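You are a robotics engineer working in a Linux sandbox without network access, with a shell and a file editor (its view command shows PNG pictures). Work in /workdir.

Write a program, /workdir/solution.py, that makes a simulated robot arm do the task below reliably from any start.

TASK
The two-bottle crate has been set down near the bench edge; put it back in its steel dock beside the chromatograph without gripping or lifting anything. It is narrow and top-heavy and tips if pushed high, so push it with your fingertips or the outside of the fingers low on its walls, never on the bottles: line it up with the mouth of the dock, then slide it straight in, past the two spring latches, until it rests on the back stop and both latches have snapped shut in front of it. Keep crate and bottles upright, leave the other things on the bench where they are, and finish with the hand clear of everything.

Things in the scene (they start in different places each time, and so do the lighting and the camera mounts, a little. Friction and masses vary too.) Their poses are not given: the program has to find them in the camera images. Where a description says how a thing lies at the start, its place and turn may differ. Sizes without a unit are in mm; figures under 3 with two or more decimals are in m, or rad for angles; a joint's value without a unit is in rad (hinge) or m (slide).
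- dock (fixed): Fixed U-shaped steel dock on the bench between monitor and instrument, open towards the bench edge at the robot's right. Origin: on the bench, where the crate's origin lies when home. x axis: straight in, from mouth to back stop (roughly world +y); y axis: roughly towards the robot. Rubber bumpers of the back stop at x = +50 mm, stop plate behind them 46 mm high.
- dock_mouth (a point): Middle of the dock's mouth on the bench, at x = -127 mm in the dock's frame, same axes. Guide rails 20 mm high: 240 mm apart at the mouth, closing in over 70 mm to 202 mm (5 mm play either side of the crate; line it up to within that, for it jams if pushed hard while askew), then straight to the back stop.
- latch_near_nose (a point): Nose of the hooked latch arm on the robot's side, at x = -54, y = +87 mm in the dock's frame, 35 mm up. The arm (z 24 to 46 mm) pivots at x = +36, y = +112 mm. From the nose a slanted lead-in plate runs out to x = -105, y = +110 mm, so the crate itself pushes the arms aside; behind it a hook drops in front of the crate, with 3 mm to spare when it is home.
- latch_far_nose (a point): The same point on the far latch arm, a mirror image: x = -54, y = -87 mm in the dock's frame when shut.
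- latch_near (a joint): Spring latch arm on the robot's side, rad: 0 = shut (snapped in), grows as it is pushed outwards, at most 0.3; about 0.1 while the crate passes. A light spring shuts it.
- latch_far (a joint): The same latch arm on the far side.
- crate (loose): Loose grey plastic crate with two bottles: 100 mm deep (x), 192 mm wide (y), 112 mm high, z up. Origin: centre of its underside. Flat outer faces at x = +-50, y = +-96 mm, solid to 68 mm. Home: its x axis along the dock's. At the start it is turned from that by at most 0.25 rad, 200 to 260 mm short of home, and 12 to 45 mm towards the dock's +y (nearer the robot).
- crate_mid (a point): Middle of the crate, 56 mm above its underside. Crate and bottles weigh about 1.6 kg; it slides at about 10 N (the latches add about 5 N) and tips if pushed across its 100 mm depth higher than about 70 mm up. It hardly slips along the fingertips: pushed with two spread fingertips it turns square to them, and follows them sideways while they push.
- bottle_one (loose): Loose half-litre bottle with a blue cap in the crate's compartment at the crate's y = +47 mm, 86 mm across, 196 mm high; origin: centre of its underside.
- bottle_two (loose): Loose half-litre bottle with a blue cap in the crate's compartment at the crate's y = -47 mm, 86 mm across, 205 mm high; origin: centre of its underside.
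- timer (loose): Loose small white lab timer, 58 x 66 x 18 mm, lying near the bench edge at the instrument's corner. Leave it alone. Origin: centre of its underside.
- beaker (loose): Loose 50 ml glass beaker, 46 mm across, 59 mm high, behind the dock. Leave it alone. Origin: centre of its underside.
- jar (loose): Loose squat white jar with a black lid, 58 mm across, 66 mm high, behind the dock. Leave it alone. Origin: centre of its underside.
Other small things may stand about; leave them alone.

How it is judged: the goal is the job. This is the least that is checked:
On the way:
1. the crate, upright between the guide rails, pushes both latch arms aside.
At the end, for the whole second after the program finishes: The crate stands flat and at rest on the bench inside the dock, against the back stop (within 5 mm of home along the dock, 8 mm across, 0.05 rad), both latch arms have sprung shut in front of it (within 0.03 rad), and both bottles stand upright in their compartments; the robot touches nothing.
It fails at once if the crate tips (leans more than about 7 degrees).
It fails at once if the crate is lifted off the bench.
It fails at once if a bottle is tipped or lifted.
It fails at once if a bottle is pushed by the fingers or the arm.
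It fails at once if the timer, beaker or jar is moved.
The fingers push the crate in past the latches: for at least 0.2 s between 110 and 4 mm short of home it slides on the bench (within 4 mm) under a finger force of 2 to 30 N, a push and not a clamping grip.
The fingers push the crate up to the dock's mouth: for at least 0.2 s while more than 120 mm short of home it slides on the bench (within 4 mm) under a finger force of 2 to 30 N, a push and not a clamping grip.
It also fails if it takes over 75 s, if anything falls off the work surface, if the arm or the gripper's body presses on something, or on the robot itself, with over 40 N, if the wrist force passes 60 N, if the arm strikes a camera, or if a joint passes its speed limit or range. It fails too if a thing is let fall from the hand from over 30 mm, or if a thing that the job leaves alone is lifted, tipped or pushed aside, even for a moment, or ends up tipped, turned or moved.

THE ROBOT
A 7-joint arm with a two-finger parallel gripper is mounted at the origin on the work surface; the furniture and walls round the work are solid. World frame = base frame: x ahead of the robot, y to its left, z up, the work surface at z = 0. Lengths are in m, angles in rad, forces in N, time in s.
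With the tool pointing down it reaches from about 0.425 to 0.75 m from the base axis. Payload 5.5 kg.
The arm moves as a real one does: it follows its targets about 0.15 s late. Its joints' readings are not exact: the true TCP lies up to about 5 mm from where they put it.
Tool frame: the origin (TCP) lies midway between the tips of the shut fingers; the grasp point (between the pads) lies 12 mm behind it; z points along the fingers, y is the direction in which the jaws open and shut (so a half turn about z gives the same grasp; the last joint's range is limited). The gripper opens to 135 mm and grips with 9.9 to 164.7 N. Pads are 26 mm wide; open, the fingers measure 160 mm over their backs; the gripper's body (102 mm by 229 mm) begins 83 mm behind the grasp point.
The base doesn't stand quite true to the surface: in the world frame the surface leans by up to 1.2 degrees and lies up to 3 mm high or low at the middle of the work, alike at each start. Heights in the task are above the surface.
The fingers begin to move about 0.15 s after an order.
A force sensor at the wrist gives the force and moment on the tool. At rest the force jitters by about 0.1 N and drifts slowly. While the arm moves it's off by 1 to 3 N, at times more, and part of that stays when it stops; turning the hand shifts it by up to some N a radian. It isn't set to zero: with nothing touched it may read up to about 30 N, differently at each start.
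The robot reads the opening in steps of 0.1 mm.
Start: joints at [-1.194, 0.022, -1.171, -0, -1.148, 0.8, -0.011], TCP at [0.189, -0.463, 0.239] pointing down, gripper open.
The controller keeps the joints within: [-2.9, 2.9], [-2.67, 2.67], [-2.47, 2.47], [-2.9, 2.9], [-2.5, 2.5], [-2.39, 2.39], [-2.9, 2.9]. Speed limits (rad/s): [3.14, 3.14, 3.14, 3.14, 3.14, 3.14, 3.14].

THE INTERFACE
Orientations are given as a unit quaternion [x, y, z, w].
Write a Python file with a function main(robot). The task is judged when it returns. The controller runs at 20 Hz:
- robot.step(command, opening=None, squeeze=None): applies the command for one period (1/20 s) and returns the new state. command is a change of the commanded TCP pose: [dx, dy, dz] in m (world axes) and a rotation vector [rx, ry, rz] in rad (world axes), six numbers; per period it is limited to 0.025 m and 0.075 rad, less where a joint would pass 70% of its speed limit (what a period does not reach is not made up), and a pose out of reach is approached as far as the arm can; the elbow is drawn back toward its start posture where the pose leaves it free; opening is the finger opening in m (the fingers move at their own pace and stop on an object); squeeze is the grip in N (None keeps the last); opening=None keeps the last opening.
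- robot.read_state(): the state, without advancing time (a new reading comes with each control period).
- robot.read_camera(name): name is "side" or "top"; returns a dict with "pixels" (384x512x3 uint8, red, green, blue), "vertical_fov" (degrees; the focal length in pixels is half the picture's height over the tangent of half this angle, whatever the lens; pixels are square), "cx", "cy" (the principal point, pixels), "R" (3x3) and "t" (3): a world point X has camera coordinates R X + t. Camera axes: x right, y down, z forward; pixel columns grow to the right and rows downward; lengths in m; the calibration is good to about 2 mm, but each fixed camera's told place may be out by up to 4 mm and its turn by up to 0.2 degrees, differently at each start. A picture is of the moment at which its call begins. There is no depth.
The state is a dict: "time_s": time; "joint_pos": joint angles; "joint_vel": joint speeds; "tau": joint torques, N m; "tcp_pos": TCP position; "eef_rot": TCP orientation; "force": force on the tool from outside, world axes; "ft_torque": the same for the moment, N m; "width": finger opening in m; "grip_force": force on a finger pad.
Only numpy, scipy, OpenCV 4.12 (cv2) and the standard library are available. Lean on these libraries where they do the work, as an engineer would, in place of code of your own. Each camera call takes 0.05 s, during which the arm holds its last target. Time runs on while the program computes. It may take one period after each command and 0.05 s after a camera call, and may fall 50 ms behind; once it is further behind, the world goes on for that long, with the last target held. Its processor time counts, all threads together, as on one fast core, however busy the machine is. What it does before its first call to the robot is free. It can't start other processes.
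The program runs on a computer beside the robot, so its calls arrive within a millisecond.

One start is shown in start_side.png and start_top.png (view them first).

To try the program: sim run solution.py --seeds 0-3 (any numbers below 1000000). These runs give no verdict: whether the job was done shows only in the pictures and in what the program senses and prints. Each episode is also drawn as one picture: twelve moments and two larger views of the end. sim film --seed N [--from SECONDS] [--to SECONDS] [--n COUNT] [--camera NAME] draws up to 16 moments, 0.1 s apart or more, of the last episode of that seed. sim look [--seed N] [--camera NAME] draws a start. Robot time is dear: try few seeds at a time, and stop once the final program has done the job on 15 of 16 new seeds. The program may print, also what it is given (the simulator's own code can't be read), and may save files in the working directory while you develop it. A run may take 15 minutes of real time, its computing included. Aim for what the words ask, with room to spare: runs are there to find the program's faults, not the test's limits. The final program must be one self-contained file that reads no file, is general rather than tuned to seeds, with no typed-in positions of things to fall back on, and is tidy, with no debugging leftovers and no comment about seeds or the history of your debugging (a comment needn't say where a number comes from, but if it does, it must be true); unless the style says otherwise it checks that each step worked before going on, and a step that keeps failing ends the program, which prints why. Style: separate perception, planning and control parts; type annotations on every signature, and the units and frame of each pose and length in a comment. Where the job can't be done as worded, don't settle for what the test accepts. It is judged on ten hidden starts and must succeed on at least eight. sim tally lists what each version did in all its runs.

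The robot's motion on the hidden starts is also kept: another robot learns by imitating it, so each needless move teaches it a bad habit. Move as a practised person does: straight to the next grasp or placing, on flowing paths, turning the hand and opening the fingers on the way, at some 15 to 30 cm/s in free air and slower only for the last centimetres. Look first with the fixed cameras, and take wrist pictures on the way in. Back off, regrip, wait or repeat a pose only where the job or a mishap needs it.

View /workdir/start_side.png

View /workdir/start_top.png

```bash
cd /workdir; ls -la; sim --help; sim run --help; sim look --help; sim film --help; nproc; python3 -c "import cv2,scipy;print(cv2.__version__,scipy.__version__)"
```

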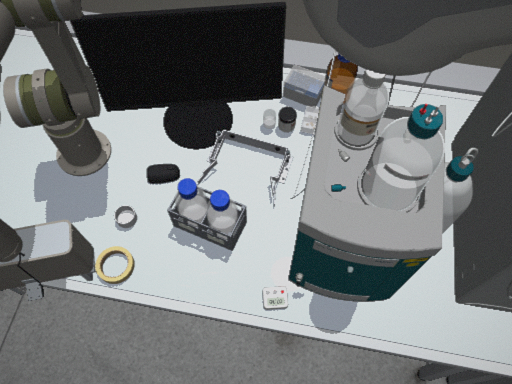

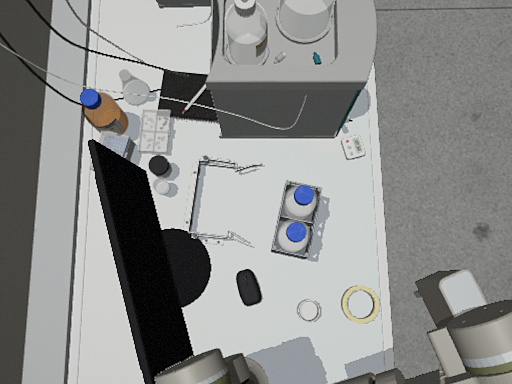

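```text
total 640
drwxr-xr-x  3 agent agent   4096 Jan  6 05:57 .
drwxr-xr-x 23 root  root    4096 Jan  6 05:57 ..
drwxr-xr-x  2 agent agent   4096 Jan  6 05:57 pics
-rw-r--r--  1 agent agent 338468 Jan  1  1970 start_side.png
-rw-r--r--  1 agent agent 301675 Jan  1  1970 start_top.png
usage: sim [-h] {run,look,film,tally} ...

positional arguments:
  {run,look,film,tally}

options:
  -h, --help            show this help message and exit
usage: sim run [-h] [--seeds SEEDS] [--film] program

positional arguments:
  program

options:
  -h, --help     show this help message and exit
  --seeds SEEDS
  --film
usage: sim look [-h] [--seed SEED] [--camera CAMERA]

options:
  -h, --help       show this help message and exit
  --seed SEED
  --camera CAMERA
usage: sim film [-h] [--seed SEED] [--from START] [--to STOP] [--n N]
                [--camera CAMERA]

options:
  -h, --help       show this help message and exit
  --seed SEED
  --from START
  --to STOP
  --n N
  --camera CAMERA
4
4.12.0 1.16.1
```

```bash
cd /workdir; mkdir -p data; cat > grab.py <<'E'
import numpy as np, pickle, os, glob
def main(robot):
    s=robot.read_state()
    d={n:robot.read_camera(n) for n in ("side","top")}
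    d2={n:robot.read_camera(n) for n in ("side","top")}
    import time
    k=int(time.time()*1000)%100000000
    pickle.dump((s,d,d2),open(f"data/g{k}.pkl","wb"))
    print(k,s)
    for n in d: print(n,{k:v for k,v in d[n].items() if k!="pixels"})
E
sim run grab.py --seeds 0-3; ls -la data pics; sim tally
```

```text
seed 0: ran (1.5 s)
  peaks (forces smoothed over 0.04 s; joint_speed as a share of its limit): {'wrist_N': 0.04, 'joint_speed': 0.0}
  printed:
    15103925 {'time_s': 0.0, 'joint_pos': array([-1.19440920e+00,  2.29767810e-02, -1.17156280e+00,  6.92144055e-05,
           -1.14814436e+00,  8.00191791e-01, -1.13953960e-02]), 'joint_vel': array([-0.00173927, -0.00091196, -0.00164491, -0.0001404 ,  0.00070286,
            0.00272161,  0.00030635]), 'tau': array([ 4.91845787e-01, -4.03167407e+01,  4.70714930e+01, -1.57818228e+00,
            5.63825773e+00,  2.94999705e-02,  3.24284089e-02]), 'tcp_pos': array([ 0.18896487, -0.46253782,  0.23796789]), 'eef_rot': array([ 5.57601850e-01,  8.30108285e-01,  3.90279828e-04, -5.10184607e-04]), 'force': array([ 3.02893864,  5.83849183, -9.78054975]), 'ft_torque': array([ 0.20455706, -0.19978338, -0.05834496]), 'grip_force': 0.0, 'width': 0.135125}
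    side {'vertical_fov': 45.10444069681323, 'cx': 253.64198002030048, 'cy': 194.5092707522324, 'R': array([[ 0.97891942,  0.20295713, -0.02291655],
           [ 0.16967469, -0.87054476, -0.46191159],
           [-0.11369813,  0.44828587, -0.88662986]]), 't': array([-0.51462595, -0.12383665,  1.45604018])}
    top {'vertical_fov': 44.45378201580861, 'cx': 253.18824363804654, 'cy': 186.20907994215952, 'R': array([[ 0.00405537, -0.99995122,  0.00900574],
           [-0.98248397, -0.00566203, -0.18626106],
           [ 0.18630297, -0.00809264, -0.98245901]]), 't': array([-0.0458462 ,  0.56290269,  1.28164294])}
seed 1: ran (1.5 s)
  peaks (forces smoothed over 0.04 s; joint_speed as a share of its limit): {'wrist_N': 0.04, 'joint_speed': 0.0}
  printed:
    15104332 {'time_s': 0.0, 'joint_pos': array([-1.19440632e+00,  2.29794200e-02, -1.17156682e+00,  6.63481779e-05,
           -1.14814354e+00,  8.00199408e-01, -1.14010875e-02]), 'joint_vel': array([-0.00147998, -0.00025345,  0.00173806,  0.00139355,  0.00092544,
            0.00137568,  0.00081435]), 'tau': array([ 4.96621855e-01, -4.02812022e+01,  4.70885777e+01, -1.53587769e+00,
            5.66991496e+00,  4.31492381e-02,  3.18719718e-02]), 'tcp_pos': array([ 0.18896326, -0.46253382,  0.23796472]), 'eef_rot': array([ 5.57598728e-01,  8.30110377e-01,  3.92998443e-04, -5.16482131e-04]), 'force': array([ 0.87410936, -5.5539753 , -2.52172246]), 'ft_torque': array([-0.06523671, -0.01891265, -0.00200221]), 'grip_force': 0.0, 'width': 0.135125}
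    side {'vertical_fov': 45.10444069681323, 'cx': 253.64198002030048, 'cy': 194.5092707522324, 'R': array([[ 0.96964668,  0.24388049, -0.01753941],
           [ 0.21083736, -0.8702841 , -0.44514401],
           [-0.12382621,  0.42793444, -0.89528721]]), 't': array([-0.50608895, -0.16154551,  1.48052587])}
    top {'vertical_fov': 44.45378201580861, 'cx': 253.18824363804654, 'cy': 186.20907994215952, 'R': array([[-0.01902139, -0.99975508,  0.01131211],
           [-0.98657397,  0.01693267, -0.16243488],
           [ 0.16220355, -0.01424997, -0.98665442]]), 't': array([-0.05311706,  0.53432967,  1.29141528])}
seed 2: ran (1.5 s)
  peaks (forces smoothed over 0.04 s; joint_speed as a share of its limit): {'wrist_N': 0.04, 'joint_speed': 0.0}
  printed:
    15104723 {'time_s': 0.0, 'joint_pos': array([-1.19440245e+00,  2.29795185e-02, -1.17156496e+00,  6.89458843e-05,
           -1.14814668e+00,  8.00201718e-01, -1.13991685e-02]), 'joint_vel': array([ 0.00113922,  0.00045402,  0.00088621, -0.00143309,  0.00070655,
            0.00047093,  0.00026624]), 'tau': array([ 4.91204659e-01, -4.03138225e+01,  4.70354626e+01, -1.57856992e+00,
            5.64799388e+00,  3.19119168e-02, -6.01208012e-03]), 'tcp_pos': array([ 0.18896559, -0.46253084,  0.23796524]), 'eef_rot': array([ 5.57597518e-01,  8.30111188e-01,  3.95037721e-04, -5.17318021e-04]), 'force': array([-0.22631507, -2.12630052, -8.39020212]), 'ft_torque': array([-0.01832491,  0.12722056, -0.03342633]), 'grip_force': 0.0, 'width': 0.135125}
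    side {'vertical_fov': 45.10444069681323, 'cx': 253.64198002030048, 'cy': 194.5092707522324, 'R': array([[ 0.9786661 ,  0.20463949, -0.0183123 ],
           [ 0.17159691, -0.86314138, -0.47491206],
           [-0.11299186,  0.461638  , -0.87984271]]), 't': array([-0.54022537, -0.10078419,  1.47434257])}
    top {'vertical_fov': 44.45378201580861, 'cx': 253.18824363804654, 'cy': 186.20907994215952, 'R': array([[-0.02868025, -0.99958804, -0.00109693],
           [-0.98314919,  0.02840676, -0.18058442],
           [ 0.18054119, -0.00410076, -0.98355888]]), 't': array([-0.03995389,  0.54855601,  1.31095643])}
seed 3: ran (1.5 s)
  peaks (forces smoothed over 0.04 s; joint_speed as a share of its limit): {'wrist_N': 0.04, 'joint_speed': 0.0}
  printed:
    15104733 {'time_s': 0.0, 'joint_pos': array([-1.19440524e+00,  2.29790004e-02, -1.17156784e+00,  6.86186493e-05,
           -1.14813967e+00,  8.00197890e-01, -1.13982605e-02]), 'joint_vel': array([ 2.13660480e-04,  8.03974103e-04, -5.26328691e-04, -1.02024398e-03,
           -1.52507421e-04, -1.04912946e-03,  3.50085538e-05]), 'tau': array([ 5.27285483e-01, -4.02986463e+01,  4.70540168e+01, -1.61102554e+00,
            5.64706994e+00,  5.25393446e-02,  3.92890053e-02]), 'tcp_pos': array([ 0.18896568, -0.46253531,  0.23796477]), 'eef_rot': array([ 5.57599105e-01,  8.30110125e-01,  3.92509367e-04, -5.13912319e-04]), 'force': array([ 2.7521433 , -0.01356061,  0.25214307]), 'ft_torque': array([-0.00107568, -0.03876423, -0.02890812]), 'grip_force': 0.0, 'width': 0.135125}
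    side {'vertical_fov': 45.10444069681323, 'cx': 253.64198002030048, 'cy': 194.5092707522324, 'R': array([[ 9.76740889e-01,  2.14422276e-01,  5.68715337e-04],
           [ 1.90038413e-01, -8.64432485e-01, -4.65448043e-01],
           [-9.93108130e-02,  4.54730213e-01, -8.85075022e-01]]), 't': array([-0.53319192, -0.12673173,  1.46284948])}
    top {'vertical_fov': 44.45378201580861, 'cx': 253.18824363804654, 'cy': 186.20907994215952, 'R': array([[-1.24143224e-02, -9.99922821e-01,  4.85810524e-04],
           [-9.85512276e-01,  1.21532214e-02, -1.69168118e-01],
           [ 1.69149158e-01, -2.57887980e-03, -9.85587090e-01]]), 't': array([-0.04745947,  0.5470008 ,  1.3099143 ])}
4 run
data:
total 9240
drwxr-xr-x 2 agent agent    4096 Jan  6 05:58 .
drwxr-xr-x 4 agent agent    4096 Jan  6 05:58 ..
-rw-r--r-- 1 agent agent 2361116 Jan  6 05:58 g15103925.pkl
-rw-r--r-- 1 agent agent 2361116 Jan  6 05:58 g15104332.pkl
-rw-r--r-- 1 agent agent 2361116 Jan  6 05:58 g15104723.pkl
-rw-r--r-- 1 agent agent 2361116 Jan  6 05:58 g15104733.pkl

pics:
total 8
drwxr-xr-x 2 agent agent 4096 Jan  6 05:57 .
drwxr-xr-x 4 agent agent 4096 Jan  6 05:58 ..
version 1, grab.py: 4 runs, on seeds 0-3; peak wrist force 0 N, highest fall 0 mm, largest shift of a thing to be left alone 0 mm
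The program as it stands hasn't run.
```

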